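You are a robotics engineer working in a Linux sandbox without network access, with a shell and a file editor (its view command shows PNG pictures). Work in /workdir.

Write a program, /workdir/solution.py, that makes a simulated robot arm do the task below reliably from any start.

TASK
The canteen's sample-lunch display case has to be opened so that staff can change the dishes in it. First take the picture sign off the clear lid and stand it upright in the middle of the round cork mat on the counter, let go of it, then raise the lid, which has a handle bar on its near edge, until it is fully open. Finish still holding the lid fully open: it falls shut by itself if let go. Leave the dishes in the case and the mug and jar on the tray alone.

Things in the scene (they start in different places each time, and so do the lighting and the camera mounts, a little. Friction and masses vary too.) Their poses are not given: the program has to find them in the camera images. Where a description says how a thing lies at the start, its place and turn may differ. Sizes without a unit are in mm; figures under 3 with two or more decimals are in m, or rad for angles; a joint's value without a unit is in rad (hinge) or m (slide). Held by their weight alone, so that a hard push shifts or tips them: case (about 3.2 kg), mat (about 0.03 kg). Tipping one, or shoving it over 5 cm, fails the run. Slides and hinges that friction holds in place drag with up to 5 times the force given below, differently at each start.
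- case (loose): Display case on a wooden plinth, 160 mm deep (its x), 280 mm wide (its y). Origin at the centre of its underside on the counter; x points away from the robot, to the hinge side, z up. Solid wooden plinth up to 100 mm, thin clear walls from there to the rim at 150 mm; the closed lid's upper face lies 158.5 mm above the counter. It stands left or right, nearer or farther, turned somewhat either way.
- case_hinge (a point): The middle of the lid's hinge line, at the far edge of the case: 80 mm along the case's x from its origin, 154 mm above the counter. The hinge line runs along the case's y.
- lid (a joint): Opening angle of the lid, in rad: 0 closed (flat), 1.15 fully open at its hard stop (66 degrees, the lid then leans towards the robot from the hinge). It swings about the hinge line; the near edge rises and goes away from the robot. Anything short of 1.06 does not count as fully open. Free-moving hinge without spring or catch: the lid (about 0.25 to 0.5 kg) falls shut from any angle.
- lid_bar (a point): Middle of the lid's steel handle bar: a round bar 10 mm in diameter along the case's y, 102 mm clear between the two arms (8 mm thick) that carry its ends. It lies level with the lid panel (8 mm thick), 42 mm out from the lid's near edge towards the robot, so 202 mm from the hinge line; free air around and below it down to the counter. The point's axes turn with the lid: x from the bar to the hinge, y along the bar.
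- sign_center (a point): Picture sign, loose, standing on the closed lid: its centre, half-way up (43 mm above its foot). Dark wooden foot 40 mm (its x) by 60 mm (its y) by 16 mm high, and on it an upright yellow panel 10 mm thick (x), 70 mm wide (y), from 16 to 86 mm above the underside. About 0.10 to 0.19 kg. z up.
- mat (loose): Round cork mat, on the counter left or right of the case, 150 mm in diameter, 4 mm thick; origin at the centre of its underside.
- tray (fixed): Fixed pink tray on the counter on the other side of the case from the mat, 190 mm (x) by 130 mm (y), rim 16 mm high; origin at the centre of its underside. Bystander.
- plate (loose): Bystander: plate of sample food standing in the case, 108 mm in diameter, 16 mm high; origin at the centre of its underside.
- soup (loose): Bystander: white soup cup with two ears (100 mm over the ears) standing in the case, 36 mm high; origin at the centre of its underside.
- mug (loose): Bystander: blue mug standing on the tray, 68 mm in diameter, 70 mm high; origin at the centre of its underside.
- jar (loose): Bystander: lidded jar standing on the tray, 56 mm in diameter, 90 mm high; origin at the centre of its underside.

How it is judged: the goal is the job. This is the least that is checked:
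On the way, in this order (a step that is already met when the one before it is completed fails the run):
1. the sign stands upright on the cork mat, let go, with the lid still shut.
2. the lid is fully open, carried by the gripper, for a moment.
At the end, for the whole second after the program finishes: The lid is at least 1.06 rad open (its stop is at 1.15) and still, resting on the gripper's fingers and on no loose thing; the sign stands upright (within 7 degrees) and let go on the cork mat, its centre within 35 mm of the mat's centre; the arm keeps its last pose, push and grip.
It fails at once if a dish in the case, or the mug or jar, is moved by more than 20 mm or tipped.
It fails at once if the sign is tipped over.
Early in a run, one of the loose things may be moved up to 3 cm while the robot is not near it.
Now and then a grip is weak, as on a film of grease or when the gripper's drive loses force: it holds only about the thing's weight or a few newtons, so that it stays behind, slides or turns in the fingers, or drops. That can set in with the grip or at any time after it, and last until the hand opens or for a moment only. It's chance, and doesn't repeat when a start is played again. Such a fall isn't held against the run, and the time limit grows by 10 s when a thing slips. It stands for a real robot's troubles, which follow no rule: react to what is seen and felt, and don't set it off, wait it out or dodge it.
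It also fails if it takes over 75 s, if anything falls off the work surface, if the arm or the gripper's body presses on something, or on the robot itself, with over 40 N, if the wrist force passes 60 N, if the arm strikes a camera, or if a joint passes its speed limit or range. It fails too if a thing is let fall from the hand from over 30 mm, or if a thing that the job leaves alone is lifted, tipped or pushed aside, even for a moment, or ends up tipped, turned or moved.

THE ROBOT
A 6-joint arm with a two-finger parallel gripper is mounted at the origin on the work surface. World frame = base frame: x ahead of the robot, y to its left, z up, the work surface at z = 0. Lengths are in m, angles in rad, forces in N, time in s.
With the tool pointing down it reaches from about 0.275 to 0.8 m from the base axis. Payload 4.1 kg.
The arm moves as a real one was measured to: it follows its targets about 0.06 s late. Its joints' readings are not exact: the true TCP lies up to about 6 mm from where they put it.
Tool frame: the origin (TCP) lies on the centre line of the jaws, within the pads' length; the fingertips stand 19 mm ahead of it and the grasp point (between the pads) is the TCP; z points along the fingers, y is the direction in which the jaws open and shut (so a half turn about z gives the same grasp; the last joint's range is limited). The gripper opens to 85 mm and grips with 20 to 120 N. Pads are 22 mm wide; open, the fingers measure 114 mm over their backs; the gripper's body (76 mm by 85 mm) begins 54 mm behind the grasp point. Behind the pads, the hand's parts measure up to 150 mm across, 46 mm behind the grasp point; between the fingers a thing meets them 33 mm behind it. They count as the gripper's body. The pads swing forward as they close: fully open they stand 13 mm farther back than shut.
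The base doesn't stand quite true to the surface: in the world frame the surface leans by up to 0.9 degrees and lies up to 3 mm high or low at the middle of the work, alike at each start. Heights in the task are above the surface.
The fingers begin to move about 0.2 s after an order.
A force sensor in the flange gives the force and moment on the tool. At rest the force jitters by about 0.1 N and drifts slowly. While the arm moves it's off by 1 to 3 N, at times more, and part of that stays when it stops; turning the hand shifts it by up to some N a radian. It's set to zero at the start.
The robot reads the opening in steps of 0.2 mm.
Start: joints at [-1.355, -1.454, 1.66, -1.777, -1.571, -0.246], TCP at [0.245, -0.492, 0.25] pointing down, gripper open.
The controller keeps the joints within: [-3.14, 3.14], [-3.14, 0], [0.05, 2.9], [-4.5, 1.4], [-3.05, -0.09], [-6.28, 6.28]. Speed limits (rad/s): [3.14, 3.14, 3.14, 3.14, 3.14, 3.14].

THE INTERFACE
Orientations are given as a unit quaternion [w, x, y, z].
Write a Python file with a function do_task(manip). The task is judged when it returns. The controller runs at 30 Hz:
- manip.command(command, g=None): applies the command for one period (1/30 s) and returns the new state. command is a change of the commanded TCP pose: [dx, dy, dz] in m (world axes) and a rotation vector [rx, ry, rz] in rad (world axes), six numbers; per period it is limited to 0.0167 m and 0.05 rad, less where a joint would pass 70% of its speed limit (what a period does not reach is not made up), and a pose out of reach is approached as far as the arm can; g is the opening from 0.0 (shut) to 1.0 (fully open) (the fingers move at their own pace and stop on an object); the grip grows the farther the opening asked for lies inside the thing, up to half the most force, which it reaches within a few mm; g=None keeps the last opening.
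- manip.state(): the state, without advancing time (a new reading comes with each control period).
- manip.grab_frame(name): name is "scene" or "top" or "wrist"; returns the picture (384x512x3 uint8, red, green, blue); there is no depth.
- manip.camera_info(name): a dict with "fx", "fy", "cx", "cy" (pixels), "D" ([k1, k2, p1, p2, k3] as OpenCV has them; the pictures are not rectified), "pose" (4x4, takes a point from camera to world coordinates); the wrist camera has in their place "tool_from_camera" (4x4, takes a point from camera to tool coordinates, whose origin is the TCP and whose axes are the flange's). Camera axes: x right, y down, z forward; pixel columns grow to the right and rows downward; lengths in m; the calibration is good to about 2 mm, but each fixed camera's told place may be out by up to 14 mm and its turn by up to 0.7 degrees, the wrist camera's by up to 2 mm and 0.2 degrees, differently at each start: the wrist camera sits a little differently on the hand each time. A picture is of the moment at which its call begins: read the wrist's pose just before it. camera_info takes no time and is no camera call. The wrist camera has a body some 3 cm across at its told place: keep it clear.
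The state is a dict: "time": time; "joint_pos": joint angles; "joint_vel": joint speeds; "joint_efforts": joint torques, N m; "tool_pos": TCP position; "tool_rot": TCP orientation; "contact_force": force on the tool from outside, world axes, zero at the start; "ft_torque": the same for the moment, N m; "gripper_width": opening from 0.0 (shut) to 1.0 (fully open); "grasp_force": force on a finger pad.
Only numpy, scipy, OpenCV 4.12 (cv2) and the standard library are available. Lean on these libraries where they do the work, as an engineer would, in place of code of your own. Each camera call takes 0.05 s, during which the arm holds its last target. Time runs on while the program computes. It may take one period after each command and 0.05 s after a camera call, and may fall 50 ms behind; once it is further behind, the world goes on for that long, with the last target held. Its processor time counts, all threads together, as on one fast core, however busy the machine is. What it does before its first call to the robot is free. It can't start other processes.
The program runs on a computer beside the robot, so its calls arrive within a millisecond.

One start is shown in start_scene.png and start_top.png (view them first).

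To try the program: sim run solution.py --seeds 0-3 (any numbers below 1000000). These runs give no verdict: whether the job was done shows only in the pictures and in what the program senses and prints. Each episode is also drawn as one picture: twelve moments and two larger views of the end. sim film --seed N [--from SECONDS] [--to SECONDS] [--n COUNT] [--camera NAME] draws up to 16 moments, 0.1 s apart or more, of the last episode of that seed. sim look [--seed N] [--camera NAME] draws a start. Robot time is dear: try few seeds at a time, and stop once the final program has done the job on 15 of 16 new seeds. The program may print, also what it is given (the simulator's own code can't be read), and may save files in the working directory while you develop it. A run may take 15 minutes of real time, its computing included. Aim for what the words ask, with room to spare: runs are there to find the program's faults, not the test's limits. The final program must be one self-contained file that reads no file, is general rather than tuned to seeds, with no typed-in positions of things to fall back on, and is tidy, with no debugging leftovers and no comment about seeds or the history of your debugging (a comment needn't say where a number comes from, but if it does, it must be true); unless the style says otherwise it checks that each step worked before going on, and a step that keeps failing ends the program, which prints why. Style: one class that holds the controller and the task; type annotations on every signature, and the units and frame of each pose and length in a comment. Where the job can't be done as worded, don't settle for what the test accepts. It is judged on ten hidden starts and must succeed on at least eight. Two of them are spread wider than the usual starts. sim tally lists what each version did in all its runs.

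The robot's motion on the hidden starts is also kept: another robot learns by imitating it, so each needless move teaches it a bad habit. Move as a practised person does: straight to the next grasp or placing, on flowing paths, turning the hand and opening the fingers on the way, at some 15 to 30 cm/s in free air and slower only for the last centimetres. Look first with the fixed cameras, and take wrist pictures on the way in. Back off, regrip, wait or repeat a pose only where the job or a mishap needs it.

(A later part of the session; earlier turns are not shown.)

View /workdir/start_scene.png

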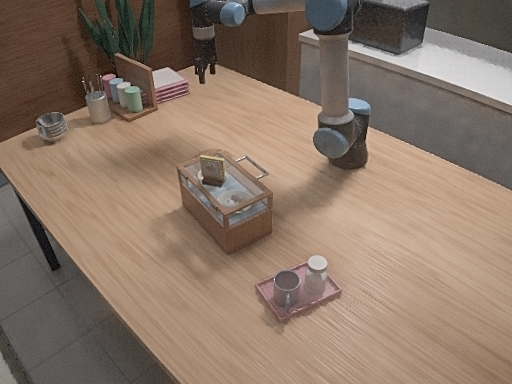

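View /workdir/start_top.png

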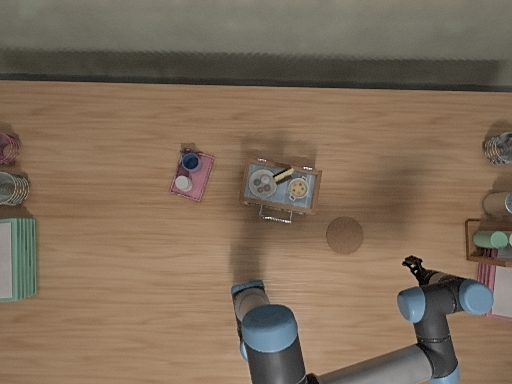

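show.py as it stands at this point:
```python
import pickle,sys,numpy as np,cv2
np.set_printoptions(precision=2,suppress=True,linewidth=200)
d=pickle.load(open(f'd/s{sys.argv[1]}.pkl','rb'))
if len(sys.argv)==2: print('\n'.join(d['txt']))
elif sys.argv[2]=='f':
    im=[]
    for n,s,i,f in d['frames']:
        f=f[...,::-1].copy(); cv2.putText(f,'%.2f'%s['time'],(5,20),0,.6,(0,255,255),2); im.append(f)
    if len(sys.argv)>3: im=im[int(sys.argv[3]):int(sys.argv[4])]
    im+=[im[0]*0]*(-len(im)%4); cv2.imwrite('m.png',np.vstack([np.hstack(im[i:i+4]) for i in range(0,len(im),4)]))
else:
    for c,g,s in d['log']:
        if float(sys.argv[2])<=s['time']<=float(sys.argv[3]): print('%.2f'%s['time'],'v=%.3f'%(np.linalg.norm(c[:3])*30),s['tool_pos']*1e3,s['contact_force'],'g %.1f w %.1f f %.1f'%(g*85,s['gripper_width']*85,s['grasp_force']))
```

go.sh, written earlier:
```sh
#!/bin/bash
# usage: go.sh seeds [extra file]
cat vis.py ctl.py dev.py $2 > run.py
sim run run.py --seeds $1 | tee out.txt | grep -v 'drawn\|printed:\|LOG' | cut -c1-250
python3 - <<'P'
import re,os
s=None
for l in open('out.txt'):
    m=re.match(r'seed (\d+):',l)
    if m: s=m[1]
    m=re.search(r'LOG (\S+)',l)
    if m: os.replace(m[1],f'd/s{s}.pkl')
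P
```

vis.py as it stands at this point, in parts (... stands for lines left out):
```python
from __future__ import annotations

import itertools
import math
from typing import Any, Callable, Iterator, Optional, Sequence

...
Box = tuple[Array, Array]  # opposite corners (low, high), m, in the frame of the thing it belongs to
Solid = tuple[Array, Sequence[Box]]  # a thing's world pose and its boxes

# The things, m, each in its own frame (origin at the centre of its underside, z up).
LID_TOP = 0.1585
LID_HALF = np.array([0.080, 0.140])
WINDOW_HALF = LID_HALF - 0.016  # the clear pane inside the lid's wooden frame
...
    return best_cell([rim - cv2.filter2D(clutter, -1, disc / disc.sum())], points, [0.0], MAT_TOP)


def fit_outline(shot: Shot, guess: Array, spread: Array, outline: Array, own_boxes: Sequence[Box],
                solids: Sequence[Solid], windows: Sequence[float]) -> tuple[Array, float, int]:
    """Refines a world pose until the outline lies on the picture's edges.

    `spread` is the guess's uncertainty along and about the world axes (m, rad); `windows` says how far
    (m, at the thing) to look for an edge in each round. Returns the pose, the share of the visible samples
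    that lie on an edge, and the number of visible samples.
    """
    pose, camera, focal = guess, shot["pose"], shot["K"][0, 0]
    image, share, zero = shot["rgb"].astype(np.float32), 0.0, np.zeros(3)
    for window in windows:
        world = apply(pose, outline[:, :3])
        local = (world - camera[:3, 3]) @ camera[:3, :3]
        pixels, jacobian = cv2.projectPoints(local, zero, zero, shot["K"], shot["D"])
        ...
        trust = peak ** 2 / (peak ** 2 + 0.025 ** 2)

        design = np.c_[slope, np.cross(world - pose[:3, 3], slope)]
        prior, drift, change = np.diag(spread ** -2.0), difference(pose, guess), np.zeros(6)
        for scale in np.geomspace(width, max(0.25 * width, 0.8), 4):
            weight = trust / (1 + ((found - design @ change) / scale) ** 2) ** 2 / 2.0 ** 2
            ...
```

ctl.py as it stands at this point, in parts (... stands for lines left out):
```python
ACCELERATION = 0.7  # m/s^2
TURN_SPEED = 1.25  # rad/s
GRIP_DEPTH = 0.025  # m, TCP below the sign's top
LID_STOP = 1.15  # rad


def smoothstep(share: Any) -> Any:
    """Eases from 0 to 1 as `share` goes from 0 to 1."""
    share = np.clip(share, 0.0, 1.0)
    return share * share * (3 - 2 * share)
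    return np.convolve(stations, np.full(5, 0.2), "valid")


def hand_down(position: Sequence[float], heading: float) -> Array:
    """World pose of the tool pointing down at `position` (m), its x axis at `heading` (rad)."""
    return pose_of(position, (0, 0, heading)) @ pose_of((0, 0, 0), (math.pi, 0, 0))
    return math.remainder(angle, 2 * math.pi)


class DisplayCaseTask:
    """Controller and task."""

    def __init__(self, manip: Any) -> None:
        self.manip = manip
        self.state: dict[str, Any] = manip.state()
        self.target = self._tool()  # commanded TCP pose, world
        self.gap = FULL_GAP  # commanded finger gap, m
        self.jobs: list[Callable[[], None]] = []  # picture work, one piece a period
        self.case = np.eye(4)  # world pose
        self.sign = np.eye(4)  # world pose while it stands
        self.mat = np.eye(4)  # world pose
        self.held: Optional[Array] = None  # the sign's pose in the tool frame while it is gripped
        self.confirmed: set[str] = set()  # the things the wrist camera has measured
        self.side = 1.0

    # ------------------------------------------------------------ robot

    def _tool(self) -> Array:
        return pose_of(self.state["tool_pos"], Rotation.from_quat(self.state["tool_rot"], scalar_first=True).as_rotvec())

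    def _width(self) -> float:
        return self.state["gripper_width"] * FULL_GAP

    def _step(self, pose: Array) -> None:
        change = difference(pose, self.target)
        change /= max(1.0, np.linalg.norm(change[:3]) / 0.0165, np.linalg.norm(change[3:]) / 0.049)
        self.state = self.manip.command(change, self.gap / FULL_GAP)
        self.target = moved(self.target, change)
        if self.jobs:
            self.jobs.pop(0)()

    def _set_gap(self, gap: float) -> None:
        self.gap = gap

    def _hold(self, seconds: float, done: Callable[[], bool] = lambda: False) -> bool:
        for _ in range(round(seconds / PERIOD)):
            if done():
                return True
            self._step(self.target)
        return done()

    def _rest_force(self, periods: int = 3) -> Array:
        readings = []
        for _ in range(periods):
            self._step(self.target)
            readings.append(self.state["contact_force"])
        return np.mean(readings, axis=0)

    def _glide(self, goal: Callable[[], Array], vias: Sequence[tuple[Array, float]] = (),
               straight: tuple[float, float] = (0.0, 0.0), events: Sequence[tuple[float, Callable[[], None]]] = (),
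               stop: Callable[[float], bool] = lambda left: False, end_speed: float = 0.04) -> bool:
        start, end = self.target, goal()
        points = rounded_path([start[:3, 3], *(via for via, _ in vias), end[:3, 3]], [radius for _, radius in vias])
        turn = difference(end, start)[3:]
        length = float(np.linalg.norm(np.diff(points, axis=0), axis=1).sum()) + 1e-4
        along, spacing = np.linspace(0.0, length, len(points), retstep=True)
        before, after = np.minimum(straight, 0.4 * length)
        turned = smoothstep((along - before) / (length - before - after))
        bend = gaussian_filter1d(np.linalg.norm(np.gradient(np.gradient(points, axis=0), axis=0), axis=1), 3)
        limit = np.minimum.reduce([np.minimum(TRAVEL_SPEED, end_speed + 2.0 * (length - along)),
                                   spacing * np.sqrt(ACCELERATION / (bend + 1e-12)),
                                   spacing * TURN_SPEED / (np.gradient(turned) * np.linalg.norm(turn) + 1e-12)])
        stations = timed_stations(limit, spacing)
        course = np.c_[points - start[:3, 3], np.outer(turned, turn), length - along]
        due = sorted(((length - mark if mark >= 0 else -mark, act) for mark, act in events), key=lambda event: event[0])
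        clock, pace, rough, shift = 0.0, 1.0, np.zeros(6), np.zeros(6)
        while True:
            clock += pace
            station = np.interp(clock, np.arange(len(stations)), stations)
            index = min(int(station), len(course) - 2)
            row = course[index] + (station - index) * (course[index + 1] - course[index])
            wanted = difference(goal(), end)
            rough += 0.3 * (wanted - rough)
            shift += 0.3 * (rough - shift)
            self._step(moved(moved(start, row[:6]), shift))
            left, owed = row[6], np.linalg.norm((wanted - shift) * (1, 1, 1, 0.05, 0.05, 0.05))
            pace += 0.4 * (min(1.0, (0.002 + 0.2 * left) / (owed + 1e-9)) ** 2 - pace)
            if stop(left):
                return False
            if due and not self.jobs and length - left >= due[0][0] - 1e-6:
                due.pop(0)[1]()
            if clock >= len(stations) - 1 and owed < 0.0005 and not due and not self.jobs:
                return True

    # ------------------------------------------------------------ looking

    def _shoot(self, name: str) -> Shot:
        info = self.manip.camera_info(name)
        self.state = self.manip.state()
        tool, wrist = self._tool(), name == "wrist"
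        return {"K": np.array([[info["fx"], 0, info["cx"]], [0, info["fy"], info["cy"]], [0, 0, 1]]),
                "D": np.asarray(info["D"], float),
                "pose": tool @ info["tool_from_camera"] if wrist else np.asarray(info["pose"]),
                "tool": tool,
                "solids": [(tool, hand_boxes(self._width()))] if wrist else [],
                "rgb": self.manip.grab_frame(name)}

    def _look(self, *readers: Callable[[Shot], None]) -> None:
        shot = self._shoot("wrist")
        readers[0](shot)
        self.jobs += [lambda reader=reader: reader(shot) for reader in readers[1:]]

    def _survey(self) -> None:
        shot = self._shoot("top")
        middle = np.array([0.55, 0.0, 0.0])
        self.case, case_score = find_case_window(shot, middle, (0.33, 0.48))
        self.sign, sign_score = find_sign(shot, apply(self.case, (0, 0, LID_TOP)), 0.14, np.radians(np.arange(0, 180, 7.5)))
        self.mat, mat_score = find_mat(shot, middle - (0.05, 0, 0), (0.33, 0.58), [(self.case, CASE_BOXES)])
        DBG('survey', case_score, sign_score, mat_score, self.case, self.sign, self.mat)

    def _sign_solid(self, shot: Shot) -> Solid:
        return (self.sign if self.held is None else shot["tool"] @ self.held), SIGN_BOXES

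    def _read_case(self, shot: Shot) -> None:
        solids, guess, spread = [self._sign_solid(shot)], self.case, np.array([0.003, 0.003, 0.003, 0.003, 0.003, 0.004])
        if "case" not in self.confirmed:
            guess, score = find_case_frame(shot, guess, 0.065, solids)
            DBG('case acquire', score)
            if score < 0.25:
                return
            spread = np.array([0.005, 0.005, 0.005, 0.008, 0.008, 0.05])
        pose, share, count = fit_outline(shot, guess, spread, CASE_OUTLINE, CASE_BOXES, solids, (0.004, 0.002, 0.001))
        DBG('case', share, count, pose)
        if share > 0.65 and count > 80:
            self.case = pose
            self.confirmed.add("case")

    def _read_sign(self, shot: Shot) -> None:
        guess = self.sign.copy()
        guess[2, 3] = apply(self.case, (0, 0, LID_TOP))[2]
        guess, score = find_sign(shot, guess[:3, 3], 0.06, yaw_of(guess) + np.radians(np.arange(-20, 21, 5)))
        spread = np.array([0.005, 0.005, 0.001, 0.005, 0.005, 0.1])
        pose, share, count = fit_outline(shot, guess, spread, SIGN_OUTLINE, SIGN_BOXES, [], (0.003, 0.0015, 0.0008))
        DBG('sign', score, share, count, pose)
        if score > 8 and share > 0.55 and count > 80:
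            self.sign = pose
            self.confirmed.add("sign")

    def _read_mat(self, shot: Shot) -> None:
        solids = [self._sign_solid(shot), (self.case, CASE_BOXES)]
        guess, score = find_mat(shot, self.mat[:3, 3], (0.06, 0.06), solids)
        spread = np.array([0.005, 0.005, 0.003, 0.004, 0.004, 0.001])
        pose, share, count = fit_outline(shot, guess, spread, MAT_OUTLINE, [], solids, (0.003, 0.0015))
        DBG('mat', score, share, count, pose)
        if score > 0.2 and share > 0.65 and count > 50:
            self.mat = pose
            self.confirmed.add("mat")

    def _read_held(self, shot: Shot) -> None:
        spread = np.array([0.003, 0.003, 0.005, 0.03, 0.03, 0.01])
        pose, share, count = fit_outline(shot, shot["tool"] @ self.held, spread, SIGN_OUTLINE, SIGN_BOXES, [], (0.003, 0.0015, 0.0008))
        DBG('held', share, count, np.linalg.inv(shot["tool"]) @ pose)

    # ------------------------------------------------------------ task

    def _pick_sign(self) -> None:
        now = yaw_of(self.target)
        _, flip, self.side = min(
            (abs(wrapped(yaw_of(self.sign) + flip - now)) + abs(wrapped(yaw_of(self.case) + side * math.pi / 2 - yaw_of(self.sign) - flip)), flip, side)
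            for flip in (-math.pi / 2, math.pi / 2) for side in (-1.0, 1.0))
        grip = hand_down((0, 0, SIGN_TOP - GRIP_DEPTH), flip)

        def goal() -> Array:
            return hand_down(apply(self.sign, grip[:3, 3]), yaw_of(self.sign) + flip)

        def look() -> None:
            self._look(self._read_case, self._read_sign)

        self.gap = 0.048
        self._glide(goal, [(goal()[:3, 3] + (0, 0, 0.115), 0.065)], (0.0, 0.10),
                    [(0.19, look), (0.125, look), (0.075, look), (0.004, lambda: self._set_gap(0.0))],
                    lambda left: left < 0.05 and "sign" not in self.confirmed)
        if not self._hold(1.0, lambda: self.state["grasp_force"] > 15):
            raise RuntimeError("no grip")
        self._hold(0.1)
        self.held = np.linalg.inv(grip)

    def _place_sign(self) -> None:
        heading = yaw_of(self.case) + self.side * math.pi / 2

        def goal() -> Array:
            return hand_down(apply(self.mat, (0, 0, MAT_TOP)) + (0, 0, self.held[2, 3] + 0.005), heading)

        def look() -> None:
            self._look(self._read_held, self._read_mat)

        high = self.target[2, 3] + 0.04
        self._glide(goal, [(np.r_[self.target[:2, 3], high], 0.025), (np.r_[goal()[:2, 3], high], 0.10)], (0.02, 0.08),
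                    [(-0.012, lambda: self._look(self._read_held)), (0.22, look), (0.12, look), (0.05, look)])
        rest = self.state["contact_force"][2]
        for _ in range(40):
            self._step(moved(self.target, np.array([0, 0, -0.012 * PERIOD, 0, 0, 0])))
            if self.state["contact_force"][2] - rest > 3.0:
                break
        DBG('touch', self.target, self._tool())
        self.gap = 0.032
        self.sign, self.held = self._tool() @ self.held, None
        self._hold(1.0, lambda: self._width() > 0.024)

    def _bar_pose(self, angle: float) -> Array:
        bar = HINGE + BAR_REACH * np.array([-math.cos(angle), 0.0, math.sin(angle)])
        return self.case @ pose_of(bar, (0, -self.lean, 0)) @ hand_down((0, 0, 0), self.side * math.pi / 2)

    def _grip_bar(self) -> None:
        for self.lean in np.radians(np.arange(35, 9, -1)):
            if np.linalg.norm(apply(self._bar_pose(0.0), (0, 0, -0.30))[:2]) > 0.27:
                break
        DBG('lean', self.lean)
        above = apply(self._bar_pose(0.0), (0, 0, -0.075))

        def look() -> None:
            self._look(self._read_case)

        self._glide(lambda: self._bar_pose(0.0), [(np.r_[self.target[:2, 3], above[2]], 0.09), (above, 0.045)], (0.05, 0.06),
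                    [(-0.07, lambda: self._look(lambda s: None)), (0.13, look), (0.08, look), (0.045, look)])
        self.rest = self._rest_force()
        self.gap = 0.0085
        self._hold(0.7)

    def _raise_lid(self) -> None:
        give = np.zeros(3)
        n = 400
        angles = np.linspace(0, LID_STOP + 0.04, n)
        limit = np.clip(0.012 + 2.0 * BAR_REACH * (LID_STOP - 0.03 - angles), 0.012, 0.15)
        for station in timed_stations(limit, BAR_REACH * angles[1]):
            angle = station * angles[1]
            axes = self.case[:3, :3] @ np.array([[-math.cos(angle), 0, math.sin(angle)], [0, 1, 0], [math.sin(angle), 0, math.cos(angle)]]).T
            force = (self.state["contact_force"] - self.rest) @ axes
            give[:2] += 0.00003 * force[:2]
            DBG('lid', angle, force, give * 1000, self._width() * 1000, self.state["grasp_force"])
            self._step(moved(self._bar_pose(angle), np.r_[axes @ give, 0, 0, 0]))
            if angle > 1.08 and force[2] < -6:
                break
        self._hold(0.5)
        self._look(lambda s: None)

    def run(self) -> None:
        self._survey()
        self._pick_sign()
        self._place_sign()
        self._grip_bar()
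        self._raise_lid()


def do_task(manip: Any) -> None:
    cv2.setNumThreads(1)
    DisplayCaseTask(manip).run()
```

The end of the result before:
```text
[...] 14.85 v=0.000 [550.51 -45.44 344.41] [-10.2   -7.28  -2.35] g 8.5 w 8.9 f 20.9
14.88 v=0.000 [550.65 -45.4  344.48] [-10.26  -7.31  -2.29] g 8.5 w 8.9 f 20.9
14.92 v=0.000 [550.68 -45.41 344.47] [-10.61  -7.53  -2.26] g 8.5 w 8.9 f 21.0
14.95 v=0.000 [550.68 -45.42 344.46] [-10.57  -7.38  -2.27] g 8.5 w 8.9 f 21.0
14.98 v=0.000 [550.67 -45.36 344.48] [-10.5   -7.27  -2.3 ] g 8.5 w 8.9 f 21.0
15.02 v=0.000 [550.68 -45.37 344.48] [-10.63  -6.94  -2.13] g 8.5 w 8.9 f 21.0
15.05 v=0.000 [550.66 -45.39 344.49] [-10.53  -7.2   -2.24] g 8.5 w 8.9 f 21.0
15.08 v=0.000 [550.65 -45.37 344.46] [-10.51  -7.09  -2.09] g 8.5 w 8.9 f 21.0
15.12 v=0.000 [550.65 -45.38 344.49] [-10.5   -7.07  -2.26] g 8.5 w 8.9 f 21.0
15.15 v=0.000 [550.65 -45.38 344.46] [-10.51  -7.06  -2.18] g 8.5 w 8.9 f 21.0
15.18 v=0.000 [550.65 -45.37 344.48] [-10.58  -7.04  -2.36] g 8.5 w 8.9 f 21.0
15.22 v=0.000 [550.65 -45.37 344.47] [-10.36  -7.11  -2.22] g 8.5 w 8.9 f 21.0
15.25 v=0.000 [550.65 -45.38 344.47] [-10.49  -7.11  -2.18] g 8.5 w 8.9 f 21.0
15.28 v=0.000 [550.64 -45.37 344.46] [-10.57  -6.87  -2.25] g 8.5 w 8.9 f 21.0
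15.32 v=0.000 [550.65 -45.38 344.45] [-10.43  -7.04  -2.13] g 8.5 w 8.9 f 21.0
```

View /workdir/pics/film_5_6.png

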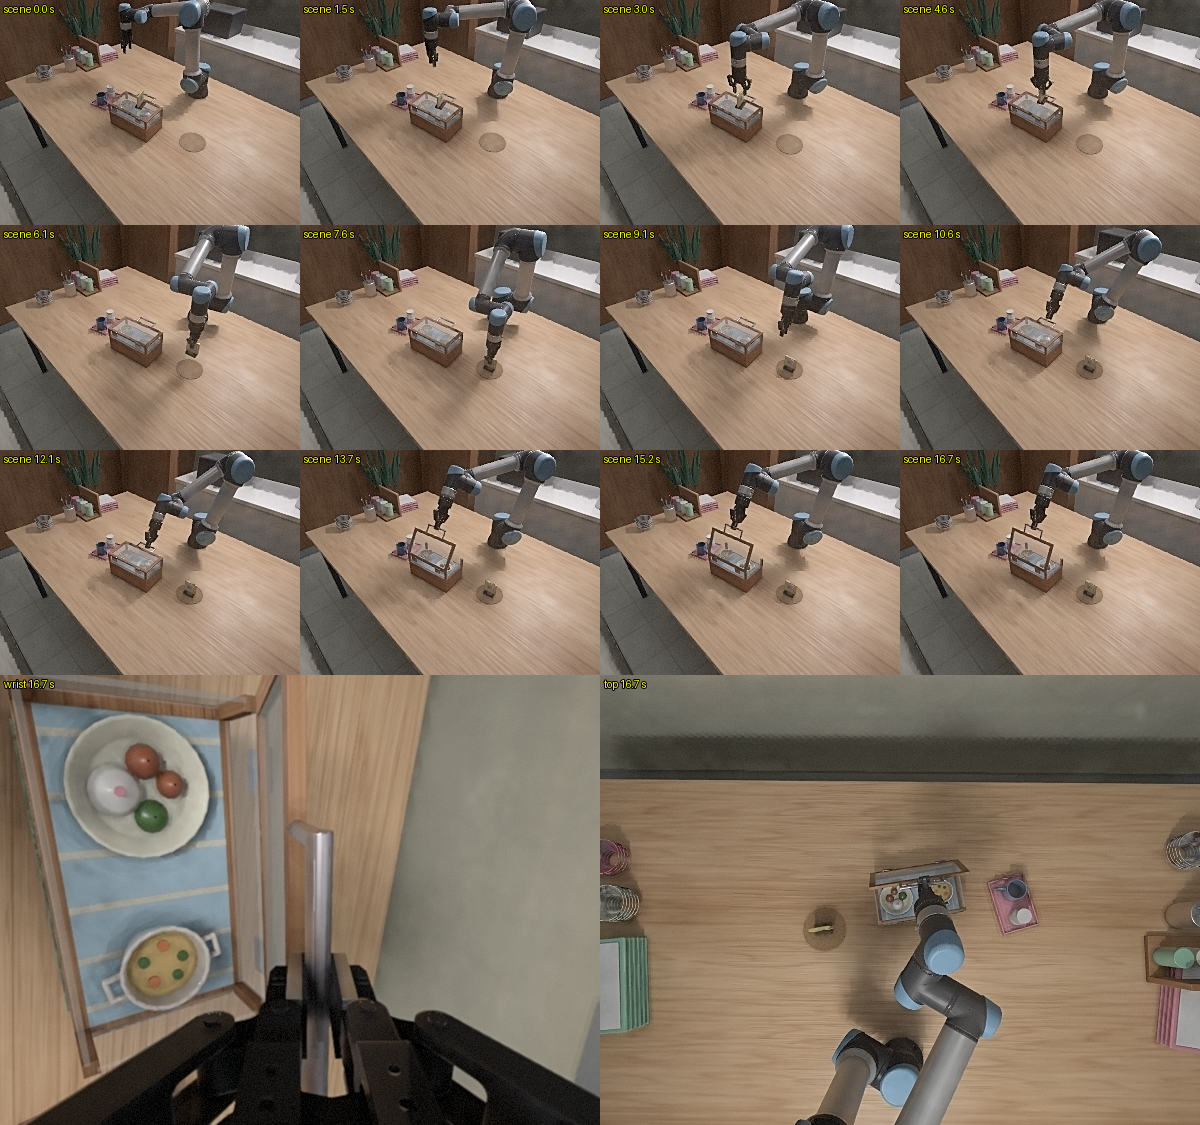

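```bash
cd /workdir; python3 - <<'E'
s=open('vis.py').read()
s=s.replace("""    `spread` is the guess's uncertainty along and about the world axes (m, rad); `windows`""","""    `spread` is the guess's uncertainty along and about its own axes (m, rad); `windows`""")
s=s.replace("""    for window in windows:
        world""","""    axes = np.kron(np.eye(2), guess[:3, :3])
    prior = axes / np.square(spread) @ axes.T
    for window in windows:
        world""")
s=s.replace("prior, drift, change = np.diag(spread ** -2.0), difference(pose, guess), np.zeros(6)","drift, change = difference(pose, guess), np.zeros(6)")
s=s.replace("guess: Array, spread: Array, outline","guess: Array, spread: Sequence[float], outline")
open('vis.py','w').write(s)

s=open('ctl.py').read()
head=s[:s.index('class DisplayCaseTask')]
head=head.replace("""LID_STOP = 1.15  # rad
""","""LID_STOP = 1.15  # rad
PINCH = 0.0082  # m, the gap asked for on the 10 mm panel or bar: firm, yet it slides before the wrist is overloaded
BUMP = 15.0  # N, a sudden force that ends a move
TRIES = 4  # a step that fails this often ends the program
""")
open('ctl.py','w').write(head+'''class DisplayCaseTask:
    """Controller and task. Each step of the task returns the step that follows it, or None at the end."""

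    def __init__(self, manip: Any) -> None:
        self.manip = manip
        self.state: dict[str, Any] = manip.state()
        self.target = self._tool()  # commanded TCP pose, world
        self.gap = FULL_GAP  # commanded finger gap, m
        self.steady_force = np.zeros(3)  # running mean of the wrist force, N, world axes
        self.camera_offset = np.zeros(3)  # correction to the wrist camera's told place, m, tool frame
        self.jobs: list[Callable[[], None]] = []  # picture work still to do, one piece a period
        self.case = np.eye(4)  # world pose
        self.mat = np.eye(4)  # world pose
        self.sign = np.eye(4)  # world pose while it is not in the hand
        self.held: Optional[Array] = None  # the sign's pose in the tool frame while it is in the hand
        self.confirmed: set[str] = set()  # what the wrist camera has measured
        self.side = 1.0  # at the bar, the wrist camera is towards the case's +y (1) or -y (-1)
        self.lean = 0.0  # rad, how far the hand leans from upright towards the robot at the bar
        self.setbacks: dict[str, int] = {}

    # ------------------------------------------------------------ moving

    def _tool(self) -> Array:
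        """Measured TCP pose, world."""
        turn = Rotation.from_quat(self.state["tool_rot"], scalar_first=True)
        return pose_of(self.state["tool_pos"], turn.as_rotvec())

    def _width(self) -> float:
        """Measured finger gap, m."""
        return self.state["gripper_width"] * FULL_GAP

    def _jolt(self) -> Array:
        """The wrist force less its running mean, which takes out the sensor's drift; N, world axes."""
        return self.state["contact_force"] - self.steady_force

    def _empty(self) -> bool:
        """Whether the fingers have closed on nothing."""
        return self.state["grasp_force"] < 0.2 and self._width() < self.gap + 0.0004

    def _step(self, pose: Array) -> None:
        """Commands a world pose for one period, and does one piece of pending picture work."""
        change = difference(pose, self.target)
        change /= max(1.0, np.linalg.norm(change[:3]) / 0.0165, np.linalg.norm(change[3:]) / 0.049)
        self.steady_force += 0.15 * self._jolt()
        self.state = self.manip.command(change, self.gap / FULL_GAP)
        self.target = moved(self.target, change)
        if self.jobs:
            self.jobs.pop(0)()

    def _set_gap(self, gap: float) -> None:
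        """Orders a finger gap (m) from the next period on."""
        self.gap = gap

    def _hold(self, seconds: float, done: Callable[[], bool] = lambda: False) -> bool:
        """Stands still until `done`, for at most `seconds`; tells whether it was done."""
        for _ in range(round(seconds / PERIOD)):
            if done():
                return True
            self._step(self.target)
        return done()

    def _open(self, gap: float) -> None:
        """Opens the fingers to `gap` (m) and waits until they are nearly there."""
        self.gap = gap
        if not self._hold(1.5, lambda: self._width() > 0.7 * gap):
            raise RuntimeError("the fingers do not open")

    def _glide(self, goal: Callable[[], Array], vias: Sequence[tuple[Array, float]] = (),
               straight: tuple[float, float] = (0.0, 0.0), events: Sequence[tuple[float, Callable[[], None]]] = (),
               trouble: Callable[[float], bool] = lambda left: False, feel: float = 0.0) -> str:
        """Moves in one sweep to `goal` (a world pose that pictures on the way may revise).

        vias: world points (m) to pass, each with how far (m) its corner is cut back.
        straight: lengths (m) at the start and the end over which the hand does not turn.
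        events: actions, each due when so much of the path (m) is left, or, if negative, is behind.
        trouble: given the length left (m), tells whether to brake to a halt.
        feel: length (m) at the end that is crept, expecting to touch down.
        Returns "arrived", "halted", "touched" or "bumped".
        """
        start, end = self.target, goal()
        points = rounded_path([start[:3, 3], *(via for via, _ in vias), end[:3, 3]], [cut for _, cut in vias])
        course, stations = timed_course(points, difference(end, start)[3:], straight, feel)
        length = course[0, 6]
        due = sorted(((mark if mark >= 0 else length + mark, act) for mark, act in events), key=lambda event: -event[0])
        clock, pace, halting = 0.0, 1.0, False
        rough, shift = np.zeros(6), np.zeros(6)  # the goal's revision, smoothed once and twice
        while True:
            clock += pace
            station = np.interp(clock, np.arange(len(stations)), stations)
            index = min(int(station), len(course) - 2)
            row = course[index] + (station - index) * (course[index + 1] - course[index])
            left, revision = row[6], shift if halting else difference(goal(), end)
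            rough += 0.3 * (revision - rough)
            shift += 0.3 * (rough - shift)
            self._step(moved(moved(start, row[:6]), shift))

            touched = feel > 0 and left < 0.05 and self._jolt()[2] > (2.0 if left < feel + 0.005 else 6.0)
            if touched or np.linalg.norm(self._jolt()) > BUMP:
                self._step(moved(self._tool(), np.r_[0.0002 * self._jolt() / np.linalg.norm(self._jolt()), 0, 0, 0]))
                return "touched" if touched else "bumped"
            halting = halting or trouble(left)
            owed = np.linalg.norm((revision - shift) * (1, 1, 1, 0.05, 0.05, 0.05))
            pace += 0.4 * ((0.0 if halting else min(1.0, (0.002 + 0.2 * left) / (owed + 1e-9)) ** 2) - pace)
            if halting:
                if pace < 0.1:
                    return "halted"
            elif due and not self.jobs and left <= due[0][0] + 1e-6:
                due.pop(0)[1]()
            elif clock >= len(stations) - 1 and owed < 0.0005 and not self.jobs:
                return "arrived"

    # ------------------------------------------------------------ looking

    def _shoot(self, name: str) -> Shot:
        """A picture with its intrinsics, the world poses of camera and tool, and the hand's boxes if in view."""
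        info = self.manip.camera_info(name)
        self.state = self.manip.state()
        tool, wrist = self._tool(), name == "wrist"
        return {"K": np.array([[info["fx"], 0, info["cx"]], [0, info["fy"], info["cy"]], [0, 0, 1]]),
                "D": np.asarray(info["D"], float),
                "pose": tool @ pose_of(self.camera_offset) @ info["tool_from_camera"] if wrist else info["pose"],
                "tool": tool,
                "solids": [(tool, hand_boxes(self._width()))] if wrist else [],
                "rgb": self.manip.grab_frame(name)}

    def _look(self, *readers: Callable[[Shot], None]) -> None:
        """Takes a wrist picture; the first reader gets it now, the others in the coming periods."""
        shot = self._shoot("wrist")
        readers[0](shot)
        self.jobs += [functools.partial(reader, shot) for reader in readers[1:]]

    def _sign_solid(self, shot: Shot) -> Solid:
        """The sign as something that hides other things in a picture."""
        return (self.sign if self.held is None else shot["tool"] @ self.held), SIGN_BOXES

    def _read_case(self, shot: Shot) -> None:
        """Measures the shut case: a wide search the first time, then only small corrections."""
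        solids, guess, spread = [self._sign_solid(shot)], self.case, (0.003, 0.003, 0.003, 0.003, 0.003, 0.004)
        if "case" not in self.confirmed:
            guess, score = find_case_frame(shot, guess, 0.07, solids)
            DBG('case acquire', score)
            if score < 0.25:
                return
            spread = (0.005, 0.005, 0.005, 0.008, 0.008, 0.05)
        pose, share, count = fit_outline(shot, guess, spread, CASE_OUTLINE, CASE_BOXES, solids, (0.004, 0.002, 0.001))
        DBG('case', share, count, pose)
        if share > 0.65 and count > 80:
            self.case = pose
            self.confirmed.add("case")

    def _read_sign(self, shot: Shot) -> None:
        """Measures the upright sign near where it is believed to stand."""
        place = self.sign[:3, 3].copy()
        if place[2] > LID_TOP / 2:
            place[2] = apply(self.case, (0, 0, LID_TOP))[2]
        guess, score = find_sign(shot, place, 0.06, yaw_of(self.sign) + np.radians(np.arange(-20, 21, 5)))
        pose, share, count = fit_outline(shot, guess, (0.005, 0.005, 0.001, 0.005, 0.005, 0.1),
                                         SIGN_OUTLINE, SIGN_BOXES, [], (0.003, 0.0015, 0.0008))
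        DBG('sign', score, share, count, pose)
        if score > 8 and share > 0.55 and count > 80:
            self.sign = pose
            self.confirmed.add("sign")

    def _read_mat(self, shot: Shot) -> None:
        """Measures the mat near where it is believed to lie."""
        solids = [self._sign_solid(shot), (self.case, CASE_BOXES)]
        guess, score = find_mat(shot, self.mat[:3, 3], (0.06, 0.06), solids)
        pose, share, count = fit_outline(shot, guess, (0.005, 0.005, 0.003, 0.004, 0.004, 0.001),
                                         MAT_OUTLINE, [], solids, (0.003, 0.0015))
        DBG('mat', score, share, count, pose)
        if score > 0.2 and share > 0.65 and count > 50:
            self.mat = pose
            self.confirmed.add("mat")

    def _read_held(self, shot: Shot) -> None:
        """Measures how the sign has slid or turned between the pads."""
        def fit(slide: float, turn: float) -> tuple[Array, float, int]:
            guess = shot["tool"] @ pose_of((0, 0, slide), (0, turn, 0)) @ self.held
            return fit_outline(shot, guess, (0.0015, 0.004, 0.008, 0.06, 0.003, 0.003),
                               SIGN_OUTLINE, SIGN_BOXES, [], (0.003, 0.0015, 0.0008))

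        pose, share, count = fit(0.0, 0.0)
        DBG('held0', share, count, np.linalg.inv(shot["tool"]) @ pose)
        if share < 0.6:
            pose, share, count = max((fit(slide, turn) for slide in (0.0, 0.012, 0.024) for turn in (-0.15, 0.0, 0.15)),
                                     key=lambda result: result[1])
            DBG('held1', share, count, np.linalg.inv(shot["tool"]) @ pose)
        if share > 0.55:
            held = np.linalg.inv(shot["tool"]) @ pose
            self.camera_offset[1] -= 0.5 * held[1, 3]  # the pads centre the panel: any offset seen is the camera's
            held[1, 3] = 0.0
            if np.abs(difference(held, self.held) / (0.003, 1, 0.0025, 1, 0.035, 1)).max() > 1:
                self.held = held

    # ------------------------------------------------------------ the task

    def run(self) -> None:
        """Does the job, or prints why it could not."""
        step: Optional[Step] = self._survey
        try:
            while step is not None:
                DBG('STEP', step.__name__)
                step = step()
        except RuntimeError as error:
            print(f"Giving up: {error}.")

    def _retry(self, reason: str, step: Step) -> Step:
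        """Reports a setback and returns the step that mends it, unless it keeps happening."""
        self.setbacks[reason] = self.setbacks.get(reason, 0) + 1
        if self.setbacks[reason] >= TRIES:
            raise RuntimeError(f"{reason}, {TRIES} times")
        print(f"{self.state['time']:.1f} s: {reason}; trying again.")
        self.jobs.clear()
        return step

    def _survey(self) -> Step:
        """Finds the case, the sign and the mat roughly, from the top camera."""
        shot = self._shoot("top")
        middle = np.array([0.53, 0.0, 0.0])  # world, m: the middle of the arm's reach ahead
        self.case, case_score = find_case_window(shot, middle, (0.35, 0.48))
        self.sign, sign_score = find_sign(shot, apply(self.case, (0, 0, LID_TOP)), 0.14, np.radians(np.arange(0, 180, 7.5)))
        self.mat, mat_score = find_mat(shot, middle, (0.33, 0.58), [(self.case, CASE_BOXES)])
        DBG('survey', case_score, sign_score, mat_score, self.case, self.sign, self.mat)
        if case_score < 0.3 or sign_score < 3.0 or mat_score < 0.2:
            return self._retry("the top camera does not show the case, the sign and the mat", self._survey)
        return self._reach_sign

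    def _reach_sign(self) -> Step:
        """Brings the open fingers down astride the panel, measuring it on the way."""
        def turning(choice: tuple[float, float]) -> float:
            heading, at_bar = yaw_of(self.sign) + choice[0] * math.pi / 2, yaw_of(self.case) + choice[1] * math.pi / 2
            return abs(wrapped(heading - yaw_of(self.target))) + abs(wrapped(at_bar - heading))

        def goal() -> Array:
            return hand_down(apply(self.sign, (0, 0, SIGN_TOP - GRIP_DEPTH)), yaw_of(self.sign) + flip * math.pi / 2)

        flip, self.side = min(itertools.product((-1.0, 1.0), repeat=2), key=turning)
        look = functools.partial(self._look, self._read_case, self._read_sign)
        self.gap = 0.048
        self.confirmed.discard("sign")
        outcome = self._glide(goal, [(goal()[:3, 3] + (0, 0, 0.115), 0.065)], (0.0, 0.10),
                              [(0.19, look), (0.13, look), (0.085, look), (0.006, lambda: self._set_gap(PINCH))],
                              lambda left: left < 0.07 and not self.jobs and "sign" not in self.confirmed)
        if outcome != "arrived":
            return self._retry("the sign is not where it was seen", self._search_sign)
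        self.held = np.linalg.inv(hand_down((0, 0, SIGN_TOP - GRIP_DEPTH), flip * math.pi / 2))
        return self._grip_sign

    def _pinch(self) -> bool:
        """Closes the fingers; tells whether they hold something firmly."""
        self.gap = PINCH
        firm = self._hold(1.0, lambda: self.state["grasp_force"] > 12.0)
        self._hold(2 * PERIOD)
        return firm

    def _grip_sign(self) -> Step:
        """Closes the fingers on the panel."""
        if self._pinch():
            return self._carry_sign
        if self._empty():
            return self._retry("the fingers missed the sign", self._search_sign)
        self._open(0.025)
        return self._retry("the grip on the sign is weak", self._grip_sign)

    def _carry_sign(self) -> Step:
        """Lifts the sign, watching that it comes along, and stands it in the middle of the mat."""
        start, gripped = self.target, self.held
        heading = yaw_of(self.case) + self.side * math.pi / 2 + yaw_of(self.target @ gripped) - yaw_of(self.target)

        def goal() -> Array:
            place = apply(self.mat, (0, 0, MAT_TOP - 0.006))
            return pose_of(place, (0, 0, heading)) @ np.linalg.inv(self.held)

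        def slipping() -> bool:
            near = np.linalg.norm(self.target[:2, 3] - start[:2, 3]) < 0.01
            return near and (self.held[2, 3] - gripped[2, 3] > 0.004 or self.state["grasp_force"] < 6.0)

        def trouble(left: float) -> bool:
            return self._empty() or slipping()

        check = functools.partial(self._look, self._read_held)
        look = functools.partial(self._look, self._read_held, self._read_mat)
        high = start[2, 3] + 0.045
        outcome = self._glide(goal, [(np.r_[start[:2, 3], high], 0.025), (np.r_[goal()[:2, 3], high], 0.10)], (0.02, 0.08),
                              [(-0.012, check), (0.21, look), (0.12, look), (0.055, look)], trouble, feel=0.009)
        DBG('carry', outcome, self.target, self._tool())
        if self._empty():
            return self._retry("the sign fell from the fingers", self._search_sign)
        if outcome == "halted":
            self._glide(lambda: start, feel=0.004)
            self._open(0.025)
            self.held = gripped
            return self._retry("the sign slipped as it was lifted", self._grip_sign)
        if outcome == "bumped":
            return self._retry("the sign struck something on the way", self._carry_sign)
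        self._open(0.032)
        self.sign, self.held = self._tool() @ self.held, None
        self.confirmed.discard("sign")
        return self._reach_bar

    def _search_sign(self) -> Step:
        self._open(0.06)
        self._glide(lambda: moved(self.target, np.zeros(6)) if False else pose_of((0, 0, 0)) @ _UP(self))
        self._look(lambda s: None)
        self._shoot("top"); self._shoot("scene")
        raise RuntimeError("search not written")

    def _sign_placed(self) -> bool:
        """Whether the sign was seen standing in the middle of the mat."""
        return "sign" in self.confirmed and np.linalg.norm(self.sign[:2, 3] - self.mat[:2, 3]) < 0.02

    def _bar_pose(self, angle: float) -> Array:
        """World pose of the tool on the bar at a lid angle (rad), one finger under the bar.

        The bar lies a little behind the TCP at first, as it rolls towards the fingertips while the lid turns.
        """
        bar = HINGE + BAR_REACH * np.array([-math.cos(angle), 0.0, math.sin(angle)])
        return (self.case @ pose_of(bar, (0, -self.lean, 0))
                @ hand_down((0, 0, BAR_RADIUS * angle - 0.004), self.side * math.pi / 2))

    def _reach_bar(self) -> Step:
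        """Rises off the sign, checks it, and swings round to the bar, measuring the case on the way."""
        for self.lean in np.radians(np.arange(35, 9, -1)):  # as far as leaves the wrist clear of the arm's base
            if np.linalg.norm(apply(self._bar_pose(0.0), (0, 0, -0.30))[:2]) > 0.27:
                break
        DBG('lean', self.lean, self.side, self.camera_offset*1000)
        before = apply(self._bar_pose(0.0), (0, 0, -0.075))
        look = functools.partial(self._look, self._read_case)
        events = [(0.13, look), (0.08, look), (0.045, look), (0.004, lambda: self._set_gap(PINCH))]
        vias, unchecked = [(before, 0.045)], not self._sign_placed()
        if self.target[2, 3] < LID_TOP - 0.03:
            vias.insert(0, (np.r_[self.target[:2, 3], before[2] + 0.01], 0.09))

        def check_sign(shot: Shot) -> None:
            nonlocal unchecked
            self._read_sign(shot)
            unchecked = False

        if unchecked:
            events.append((-0.06, functools.partial(self._look, check_sign)))
        self.gap = 0.032
        outcome = self._glide(lambda: self._bar_pose(0.0), vias, (0.06, 0.06), events,
                              lambda left: not (unchecked or self._sign_placed()))
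        if not self._sign_placed():
            return self._retry("the sign does not stand in the middle of the mat", self._search_sign)
        if outcome != "arrived":
            return self._retry("the hand struck something on the way to the bar", self._reach_bar)
        return self._raise_lid

    def _raise_lid(self) -> Optional[Step]:
        """Grips the bar and swings the lid up until its stop is felt, giving way to forces across the arc."""
        free_force = self.steady_force.copy()
        if not self._pinch():
            missed = self._empty()
            self._open(0.032)
            if missed:
                return self._retry("the fingers missed the bar", self._reach_bar)
            return self._retry("the grip on the bar is weak", self._raise_lid)
        angles, spacing = np.linspace(0.0, LID_STOP + 0.04, 400, retstep=True)
        limit = np.clip(0.012 + 3.5 * BAR_REACH * (LID_STOP - 0.025 - angles), 0.012, 0.18)
        give = np.zeros(6)  # world shift, m
        for angle in timed_stations(limit, BAR_REACH * spacing) * spacing:
            ahead = self.case[:3, :3] @ (math.sin(angle), 0.0, math.cos(angle))
            force = self.state["contact_force"] - free_force
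            give[:3] += 2e-5 * (force - ahead * (force @ ahead))
            self._step(moved(self._bar_pose(angle), give))
            DBG('lid', angle, force @ self.case[:3, :3] @ pose_of((0,0,0),(0,angle,0))[:3,:3], self._jolt() @ ahead, give[:3] * 1000, self._width() * 1000, self.state["grasp_force"])
            if self._empty():
                self._open(0.032)
                return self._retry("the bar slipped from the fingers", self._reach_bar)
            if angle > LID_STOP - 0.05 and (self._jolt() @ ahead < -2.5 or self._width() > 0.011):
                break
        DBG('stop', angle)
        self._step(moved(self._tool(), np.r_[-0.0007 * ahead, 0, 0, 0]))
        self._hold(0.2)
        DBG('end', (self.state["contact_force"] - free_force) @ self.case[:3, :3] @ pose_of((0,0,0),(0,angle,0))[:3,:3], self._width()*1000, self.state["grasp_force"])
        return None


def _UP(s):
    if not hasattr(s,'_up'): s._up=hand_down(np.r_[s.target[:2,3],0.32],yaw_of(s.target))
    return s._up


def do_task(manip: Any) -> None:
    """Entry point."""
    cv2.setNumThreads(1)
    DisplayCaseTask(manip).run()
''')
s=open('ctl.py').read()
s=s.replace('''def hand_down(''','''def timed_course(points: Array, turn: Array, straight: tuple[float, float], feel: float) -> tuple[Array, Array]:
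    """Spreads a turn (rotation vector, rad) over a path of even stations (world, m) and times it.

    `straight` and `feel` are as for DisplayCaseTask._glide. Returns a row per station (shift from the
    start, m; turn so far, rad; length left, m) and the station reached in each period.
    """
    angle = np.linalg.norm(turn)
    length = max(np.linalg.norm(np.diff(points, axis=0), axis=1).sum(), 0.02 * angle, 1e-4)
    along, spacing = np.linspace(0.0, length, len(points), retstep=True)
    before, after = np.minimum(straight, 0.4 * length)
    turned = smoothstep((along - before) / (length - before - after))
    bend = gaussian_filter1d(np.linalg.norm(np.gradient(np.gradient(points, axis=0), axis=0), axis=1), 3)
    approach = (0.014 if feel else 0.05) + 3.0 * np.maximum(length - along - feel, 0.0)
    limit = np.minimum.reduce([np.minimum(TRAVEL_SPEED, approach),
                               spacing * np.sqrt(ACCELERATION / (bend + 1e-12)),
                               spacing * TURN_SPEED / (np.gradient(turned) * angle + 1e-12)])
    return np.c_[points - points[0], np.outer(turned, turn), length - along], timed_stations(limit, spacing)


def hand_down(''',1)
open('ctl.py','w').write(s)
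s=open('vis.py').read()
s=s.replace("import itertools\n","import functools\nimport itertools\n").replace("Iterator, ","")
s=s.replace("\n# The things, m","Step = Callable[[], Any]  # a step of the task; it returns the next one\n\n# The things, m")
open('vis.py','w').write(s)
E
./go.sh 0-3; for s in 0 1 2 3; do echo == $s; python3 show.py $s | grep -v ' lid '; done; python3 show.py 0 | grep ' lid ' | awk 'NR%3==0'
```

```text
seed 0: ran (15.43 s, 0.1 s of it while the program computed)
  peaks (forces smoothed over 0.04 s; joint_speed as a share of its limit): {'wrist_N': 6.79, 'joint_speed': 0.36}
seed 1: ran (15.45 s, 0.08 s of it while the program computed)
  peaks (forces smoothed over 0.04 s; joint_speed as a share of its limit): {'wrist_N': 8.28, 'joint_speed': 0.33}
seed 2: ran (15.62 s, 0.09 s of it while the program computed)
  peaks (forces smoothed over 0.04 s; joint_speed as a share of its limit): {'wrist_N': 9.99, 'joint_speed': 0.35}
seed 3: ran (15.83 s, 0.1 s of it while the program computed)
  peaks (forces smoothed over 0.04 s; joint_speed as a share of its limit): {'wrist_N': 7.48, 'joint_speed': 0.33}
4 run
== 0
0.00 STEP _survey
0.00 survey 0.711 12.873 0.752 [608.0 96.0 0.0 0.0 0.0 20.0] [605.5 126.0 158.5 0.0 0.0 97.5] [653.0 -198.0 0.0 0.0 0.0 0.0]
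0.00 STEP _reach_sign
2.65 case acquire 0.434
2.65 case 0.937 174 [596.3 102.4 0.9 0.0 -0.1 20.1]
2.73 sign 25.196 0.764 140 [593.7 129.5 158.7 -0.0 -0.1 94.5]
2.90 case 0.948 192 [596.5 102.3 0.5 0.0 -0.0 20.2]
2.98 sign 26.239 0.917 180 [594.0 128.2 158.8 -0.0 0.0 94.4]
3.22 case 0.912 171 [597.4 101.8 0.9 0.0 -0.0 20.1]
3.30 sign 29.118 0.806 144 [595.1 128.1 159.0 0.0 0.1 94.4]
4.00 STEP _grip_sign
4.37 STEP _carry_sign
4.63 held0 0.785 93 [0.0 0.9 59.7 -179.4 0.0 -90.0]
6.02 held0 0.772 92 [-0.5 0.8 62.3 -180.0 0.1 -90.0]
6.10 mat 0.609 0.888 134 [649.6 -211.7 2.1 0.0 0.0 0.0]
6.43 held0 0.761 92 [-0.5 0.3 62.5 -180.0 0.0 -90.0]
6.52 mat 0.558 0.908 119 [649.7 -212.0 2.3 0.0 0.0 0.0]
6.78 held0 0.739 92 [-0.5 0.3 62.9 179.7 0.0 -90.0]
6.87 mat 0.451 0.845 110 [650.0 -211.8 1.6 0.0 0.0 0.0]
7.87 carry touched [649.8 -211.8 66.9 180.0 0.0 -69.9] [650.0 -211.9 66.7 -180.0 -0.0 -69.9]
8.17 STEP _reach_bar
8.17 lean 0.611 -1.000 [0.0 -1.1 0.0]
8.67 sign 26.438 0.649 168 [649.1 -212.2 5.7 0.0 -0.1 21.2]
9.92 case 0.740 96 [593.7 102.4 2.0 -0.0 -0.1 20.2]
10.17 case 0.605 152 [593.7 103.1 1.4 -0.0 -0.1 20.2]
10.45 case 0.867 135 [597.3 104.2 0.1 -0.1 -0.0 20.2]
11.07 STEP _raise_lid
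13.90 stop 1.157
14.13 end [-1.5 0.5 -1.4] 8.761 27.037
== 1
0.00 STEP _survey
0.00 survey 0.732 12.990 0.519 [578.0 18.0 0.0 0.0 0.0 20.0] [618.0 -22.0 158.5 0.0 0.0 172.5] [548.0 -387.0 0.0 0.0 0.0 0.0]
0.00 STEP _reach_sign
2.20 case acquire 0.337
2.20 case 0.854 103 [591.9 2.0 0.8 -0.0 -0.0 20.5]
2.28 sign 3.475 0.268 127 [577.1 -51.0 159.3 0.0 -0.0 151.7]
2.48 case 0.926 148 [592.2 1.4 0.7 -0.0 0.0 20.6]
2.57 sign 8.210 0.432 176 [616.9 -80.8 159.1 -0.0 0.0 164.1]
2.80 case 0.911 179 [592.6 1.1 0.7 -0.0 0.0 20.6]
2.88 sign 26.125 0.751 173 [629.3 -33.8 159.2 0.0 0.1 167.4]
3.62 STEP _grip_sign
3.95 STEP _carry_sign
4.22 held0 0.804 92 [-1.2 -0.7 62.0 179.5 0.0 90.0]
5.70 held0 0.826 92 [-1.3 -0.4 62.4 179.5 -0.0 90.0]
5.78 mat 0.526 0.736 121 [588.0 -413.2 0.3 0.0 -0.0 -0.0]
6.12 held0 0.739 92 [-1.1 -0.2 61.8 179.9 -0.0 90.0]
6.20 mat 0.512 0.689 122 [586.2 -415.1 3.2 0.0 0.0 0.0]
6.47 held0 0.880 92 [-1.2 -0.1 62.4 179.8 -0.0 90.0]
6.55 mat 0.515 0.584 113 [586.8 -417.7 4.4 0.0 -0.0 -0.0]
7.72 carry touched [586.2 -415.0 66.6 180.0 0.0 -69.4] [586.3 -415.1 66.4 -180.0 -0.0 -69.4]
8.02 STEP _reach_bar
8.02 lean 0.611 -1.000 [0.0 0.7 0.0]
8.52 sign 18.054 0.794 170 [585.6 -414.2 5.4 -0.1 0.1 -159.0]
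9.97 case 0.906 96 [590.9 1.8 0.2 -0.0 0.0 20.6]
10.25 case 0.937 158 [591.2 1.8 -0.1 -0.1 0.1 20.6]
10.50 case 0.956 135 [591.3 1.8 -0.3 -0.1 0.1 20.6]
11.12 STEP _raise_lid
13.92 stop 1.157
14.15 end [-1.7 0.2 -2.0] 8.761 27.431
== 2
0.00 STEP _survey
0.00 survey 0.708 11.051 0.617 [590.0 24.0 0.0 0.0 0.0 12.0] [585.0 109.0 158.5 0.0 0.0 82.5] [584.0 -294.0 0.0 0.0 0.0 0.0]
0.00 STEP _reach_sign
2.54 case acquire 0.440
2.54 case 0.750 176 [574.4 26.5 -0.9 -0.0 0.2 11.1]
2.62 sign 26.263 0.944 162 [572.7 111.3 157.1 0.0 -0.2 82.9]
2.83 case 0.767 176 [575.1 25.1 -0.3 -0.0 0.1 11.1]
2.91 sign 25.753 0.655 177 [582.2 108.6 158.2 0.0 0.1 82.5]
3.11 case 0.829 123 [575.3 24.4 -1.0 -0.0 0.2 11.1]
3.19 sign 30.957 0.753 146 [573.1 109.4 157.4 0.0 0.1 82.5]
3.89 STEP _grip_sign
4.26 STEP _carry_sign
4.53 held0 0.772 92 [-0.2 0.8 60.8 -179.7 0.0 -90.0]
6.17 held0 0.783 92 [-0.7 0.6 62.9 -180.0 0.0 -90.0]
6.26 mat 0.436 0.785 121 [585.4 -282.8 1.5 -0.0 0.0 -0.0]
6.56 held0 0.761 92 [-0.8 0.4 63.2 -179.9 0.0 -90.0]
6.64 mat 0.458 0.780 118 [585.8 -282.1 1.1 0.0 -0.0 -0.0]
6.91 held0 0.793 92 [-0.8 0.1 63.1 -179.9 0.0 -90.0]
6.99 mat 0.377 0.721 111 [586.5 -281.6 0.5 0.0 -0.0 -0.0]
8.06 carry touched [586.4 -281.6 65.2 180.0 0.0 -78.9] [586.5 -281.7 64.9 -180.0 -0.0 -78.9]
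8.36 STEP _reach_bar
8.36 lean 0.611 -1.000 [0.0 -0.9 0.0]
8.86 sign 27.132 0.832 167 [585.7 -281.0 4.1 0.0 -0.1 10.9]
10.07 case 0.708 96 [575.1 24.5 0.2 -0.0 0.1 11.1]
10.36 case 0.865 156 [574.9 27.9 -0.6 -0.1 0.1 11.2]
10.64 case 0.919 135 [574.9 27.4 -0.5 -0.1 0.0 11.3]
11.22 STEP _raise_lid
14.09 stop 1.159
14.32 end [-1.2 0.2 -1.7] 8.761 27.100
== 3
0.00 STEP _survey
0.00 survey 0.643 11.193 0.837 [608.0 48.0 0.0 0.0 0.0 8.0] [598.0 103.0 158.5 0.0 0.0 97.5] [572.0 -276.0 0.0 0.0 0.0 0.0]
0.00 STEP _reach_sign
2.55 case acquire 0.383
2.55 case 0.951 162 [604.2 61.0 0.7 -0.0 0.0 7.9]
2.63 sign 28.938 0.841 138 [590.0 115.0 158.7 0.0 -0.1 100.6]
2.83 case 0.880 208 [604.8 60.4 0.7 -0.0 0.0 7.8]
2.92 sign 27.170 0.733 176 [597.2 115.0 159.1 0.0 0.0 100.6]
3.12 case 0.845 168 [605.4 59.9 0.7 0.0 0.1 7.8]
3.20 sign 27.459 0.800 145 [591.5 113.7 159.0 0.0 0.0 100.0]
3.90 STEP _grip_sign
4.27 STEP _carry_sign
4.53 held0 0.766 94 [-0.3 0.7 63.5 -180.0 0.0 -90.0]
6.15 held0 0.772 92 [-0.6 0.5 64.2 179.8 0.1 -90.0]
6.23 mat 0.679 0.944 126 [592.0 -271.1 2.3 -0.0 -0.0 0.0]
6.57 held0 0.793 92 [-0.7 0.3 64.9 179.8 0.1 -90.0]
6.65 mat 0.659 0.883 120 [591.7 -271.6 3.2 0.0 -0.0 -0.0]
6.92 held0 0.793 92 [-0.9 0.0 65.3 -179.5 0.1 -90.0]
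7.00 mat 0.552 0.811 111 [592.3 -271.5 2.0 0.0 -0.0 -0.0]
8.23 carry touched [592.3 -271.7 66.7 179.9 -0.0 -82.1] [592.4 -271.9 66.5 180.0 -0.1 -82.1]
8.53 STEP _reach_bar
8.53 lean 0.611 -1.000 [0.0 -0.8 0.0]
9.03 sign 24.478 0.749 167 [592.0 -271.5 3.0 -0.0 -0.2 7.3]
10.32 case 0.874 95 [604.1 60.6 1.1 -0.0 0.0 7.9]
10.60 case 0.715 158 [604.1 61.0 0.5 -0.0 -0.0 7.9]
10.88 case 0.850 133 [603.6 60.0 1.4 -0.0 -0.1 7.9]
11.47 STEP _raise_lid
14.30 stop 1.157
14.53 end [-1.1 -0.5 -1.4] 8.761 26.411
11.47 lid 0.002 [-0.8 1.3 4.5] -0.020 [0.0 0.1 -0.0] 8.761 28.898
11.57 lid 0.021 [6.7 -1.5 -2.3] -4.123 [0.3 0.1 -0.0] 8.761 28.493
11.67 lid 0.073 [2.2 -1.2 -2.6] -3.343 [0.5 0.1 -0.0] 8.761 28.686
11.77 lid 0.153 [-2.6 -0.6 -4.0] -2.884 [0.5 0.1 -0.0] 8.761 28.961
11.87 lid 0.242 [-5.1 1.4 -4.4] -1.674 [0.2 0.1 0.1] 8.761 28.869
11.97 lid 0.331 [-2.9 0.7 -2.4] -1.073 [-0.1 0.0 0.1] 8.761 28.440
12.07 lid 0.420 [-5.1 1.0 -4.6] -0.150 [-0.3 0.0 0.2] 8.761 28.362
12.17 lid 0.509 [-3.8 1.0 -4.3] -0.253 [-0.5 0.0 0.3] 8.761 27.978
12.27 lid 0.598 [-2.7 0.8 -3.1] 0.288 [-0.6 0.0 0.4] 8.761 28.191
12.37 lid 0.687 [-0.8 0.1 -1.7] -0.391 [-0.7 0.0 0.5] 8.761 27.890
12.47 lid 0.777 [-5.4 0.3 -3.9] 1.355 [-0.8 -0.0 0.6] 8.761 27.589
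12.57 lid 0.865 [-0.4 0.1 -1.9] 0.229 [-0.9 -0.0 0.7] 8.761 27.931
12.67 lid 0.944 [-0.6 -1.5 -2.5] -0.474 [-1.0 -0.1 0.8] 8.761 27.517
12.77 lid 1.002 [-0.4 -2.2 -2.0] 0.903 [-1.0 -0.2 0.8] 8.761 27.158
12.87 lid 1.044 [-4.2 -1.2 -2.1] -0.007 [-1.0 -0.3 0.9] 8.761 27.138
12.97 lid 1.073 [-4.1 -1.3 -2.3] 0.829 [-1.0 -0.4 1.0] 8.761 27.067
13.07 lid 1.093 [-0.2 -1.4 -2.0] 0.643 [-1.0 -0.5 1.1] 8.761 26.971
13.17 lid 1.108 [-0.5 -0.8 -2.2] -0.132 [-1.0 -0.6 1.1] 8.761 26.996
13.27 lid 1.118 [-4.5 -0.3 -2.9] -0.206 [-1.0 -0.6 1.2] 8.761 26.981
13.37 lid 1.125 [-0.1 -0.6 -2.8] -0.127 [-1.0 -0.7 1.2] 8.761 26.947
13.47 lid 1.131 [-0.5 0.1 -2.8] -0.283 [-1.0 -0.7 1.2] 8.761 26.935
13.57 lid 1.137 [-0.2 0.1 -2.4] -0.106 [-1.0 -0.7 1.3] 8.761 26.922
13.67 lid 1.143 [-0.1 -0.7 -2.6] 0.226 [-1.0 -0.7 1.3] 8.761 26.914
13.77 lid 1.149 [-0.1 -0.4 -2.2] 0.133 [-1.0 -0.7 1.3] 8.761 26.920
13.87 lid 1.155 [-0.8 -0.4 -2.2] 0.095 [-1.0 -0.8 1.3] 8.761 26.883
```

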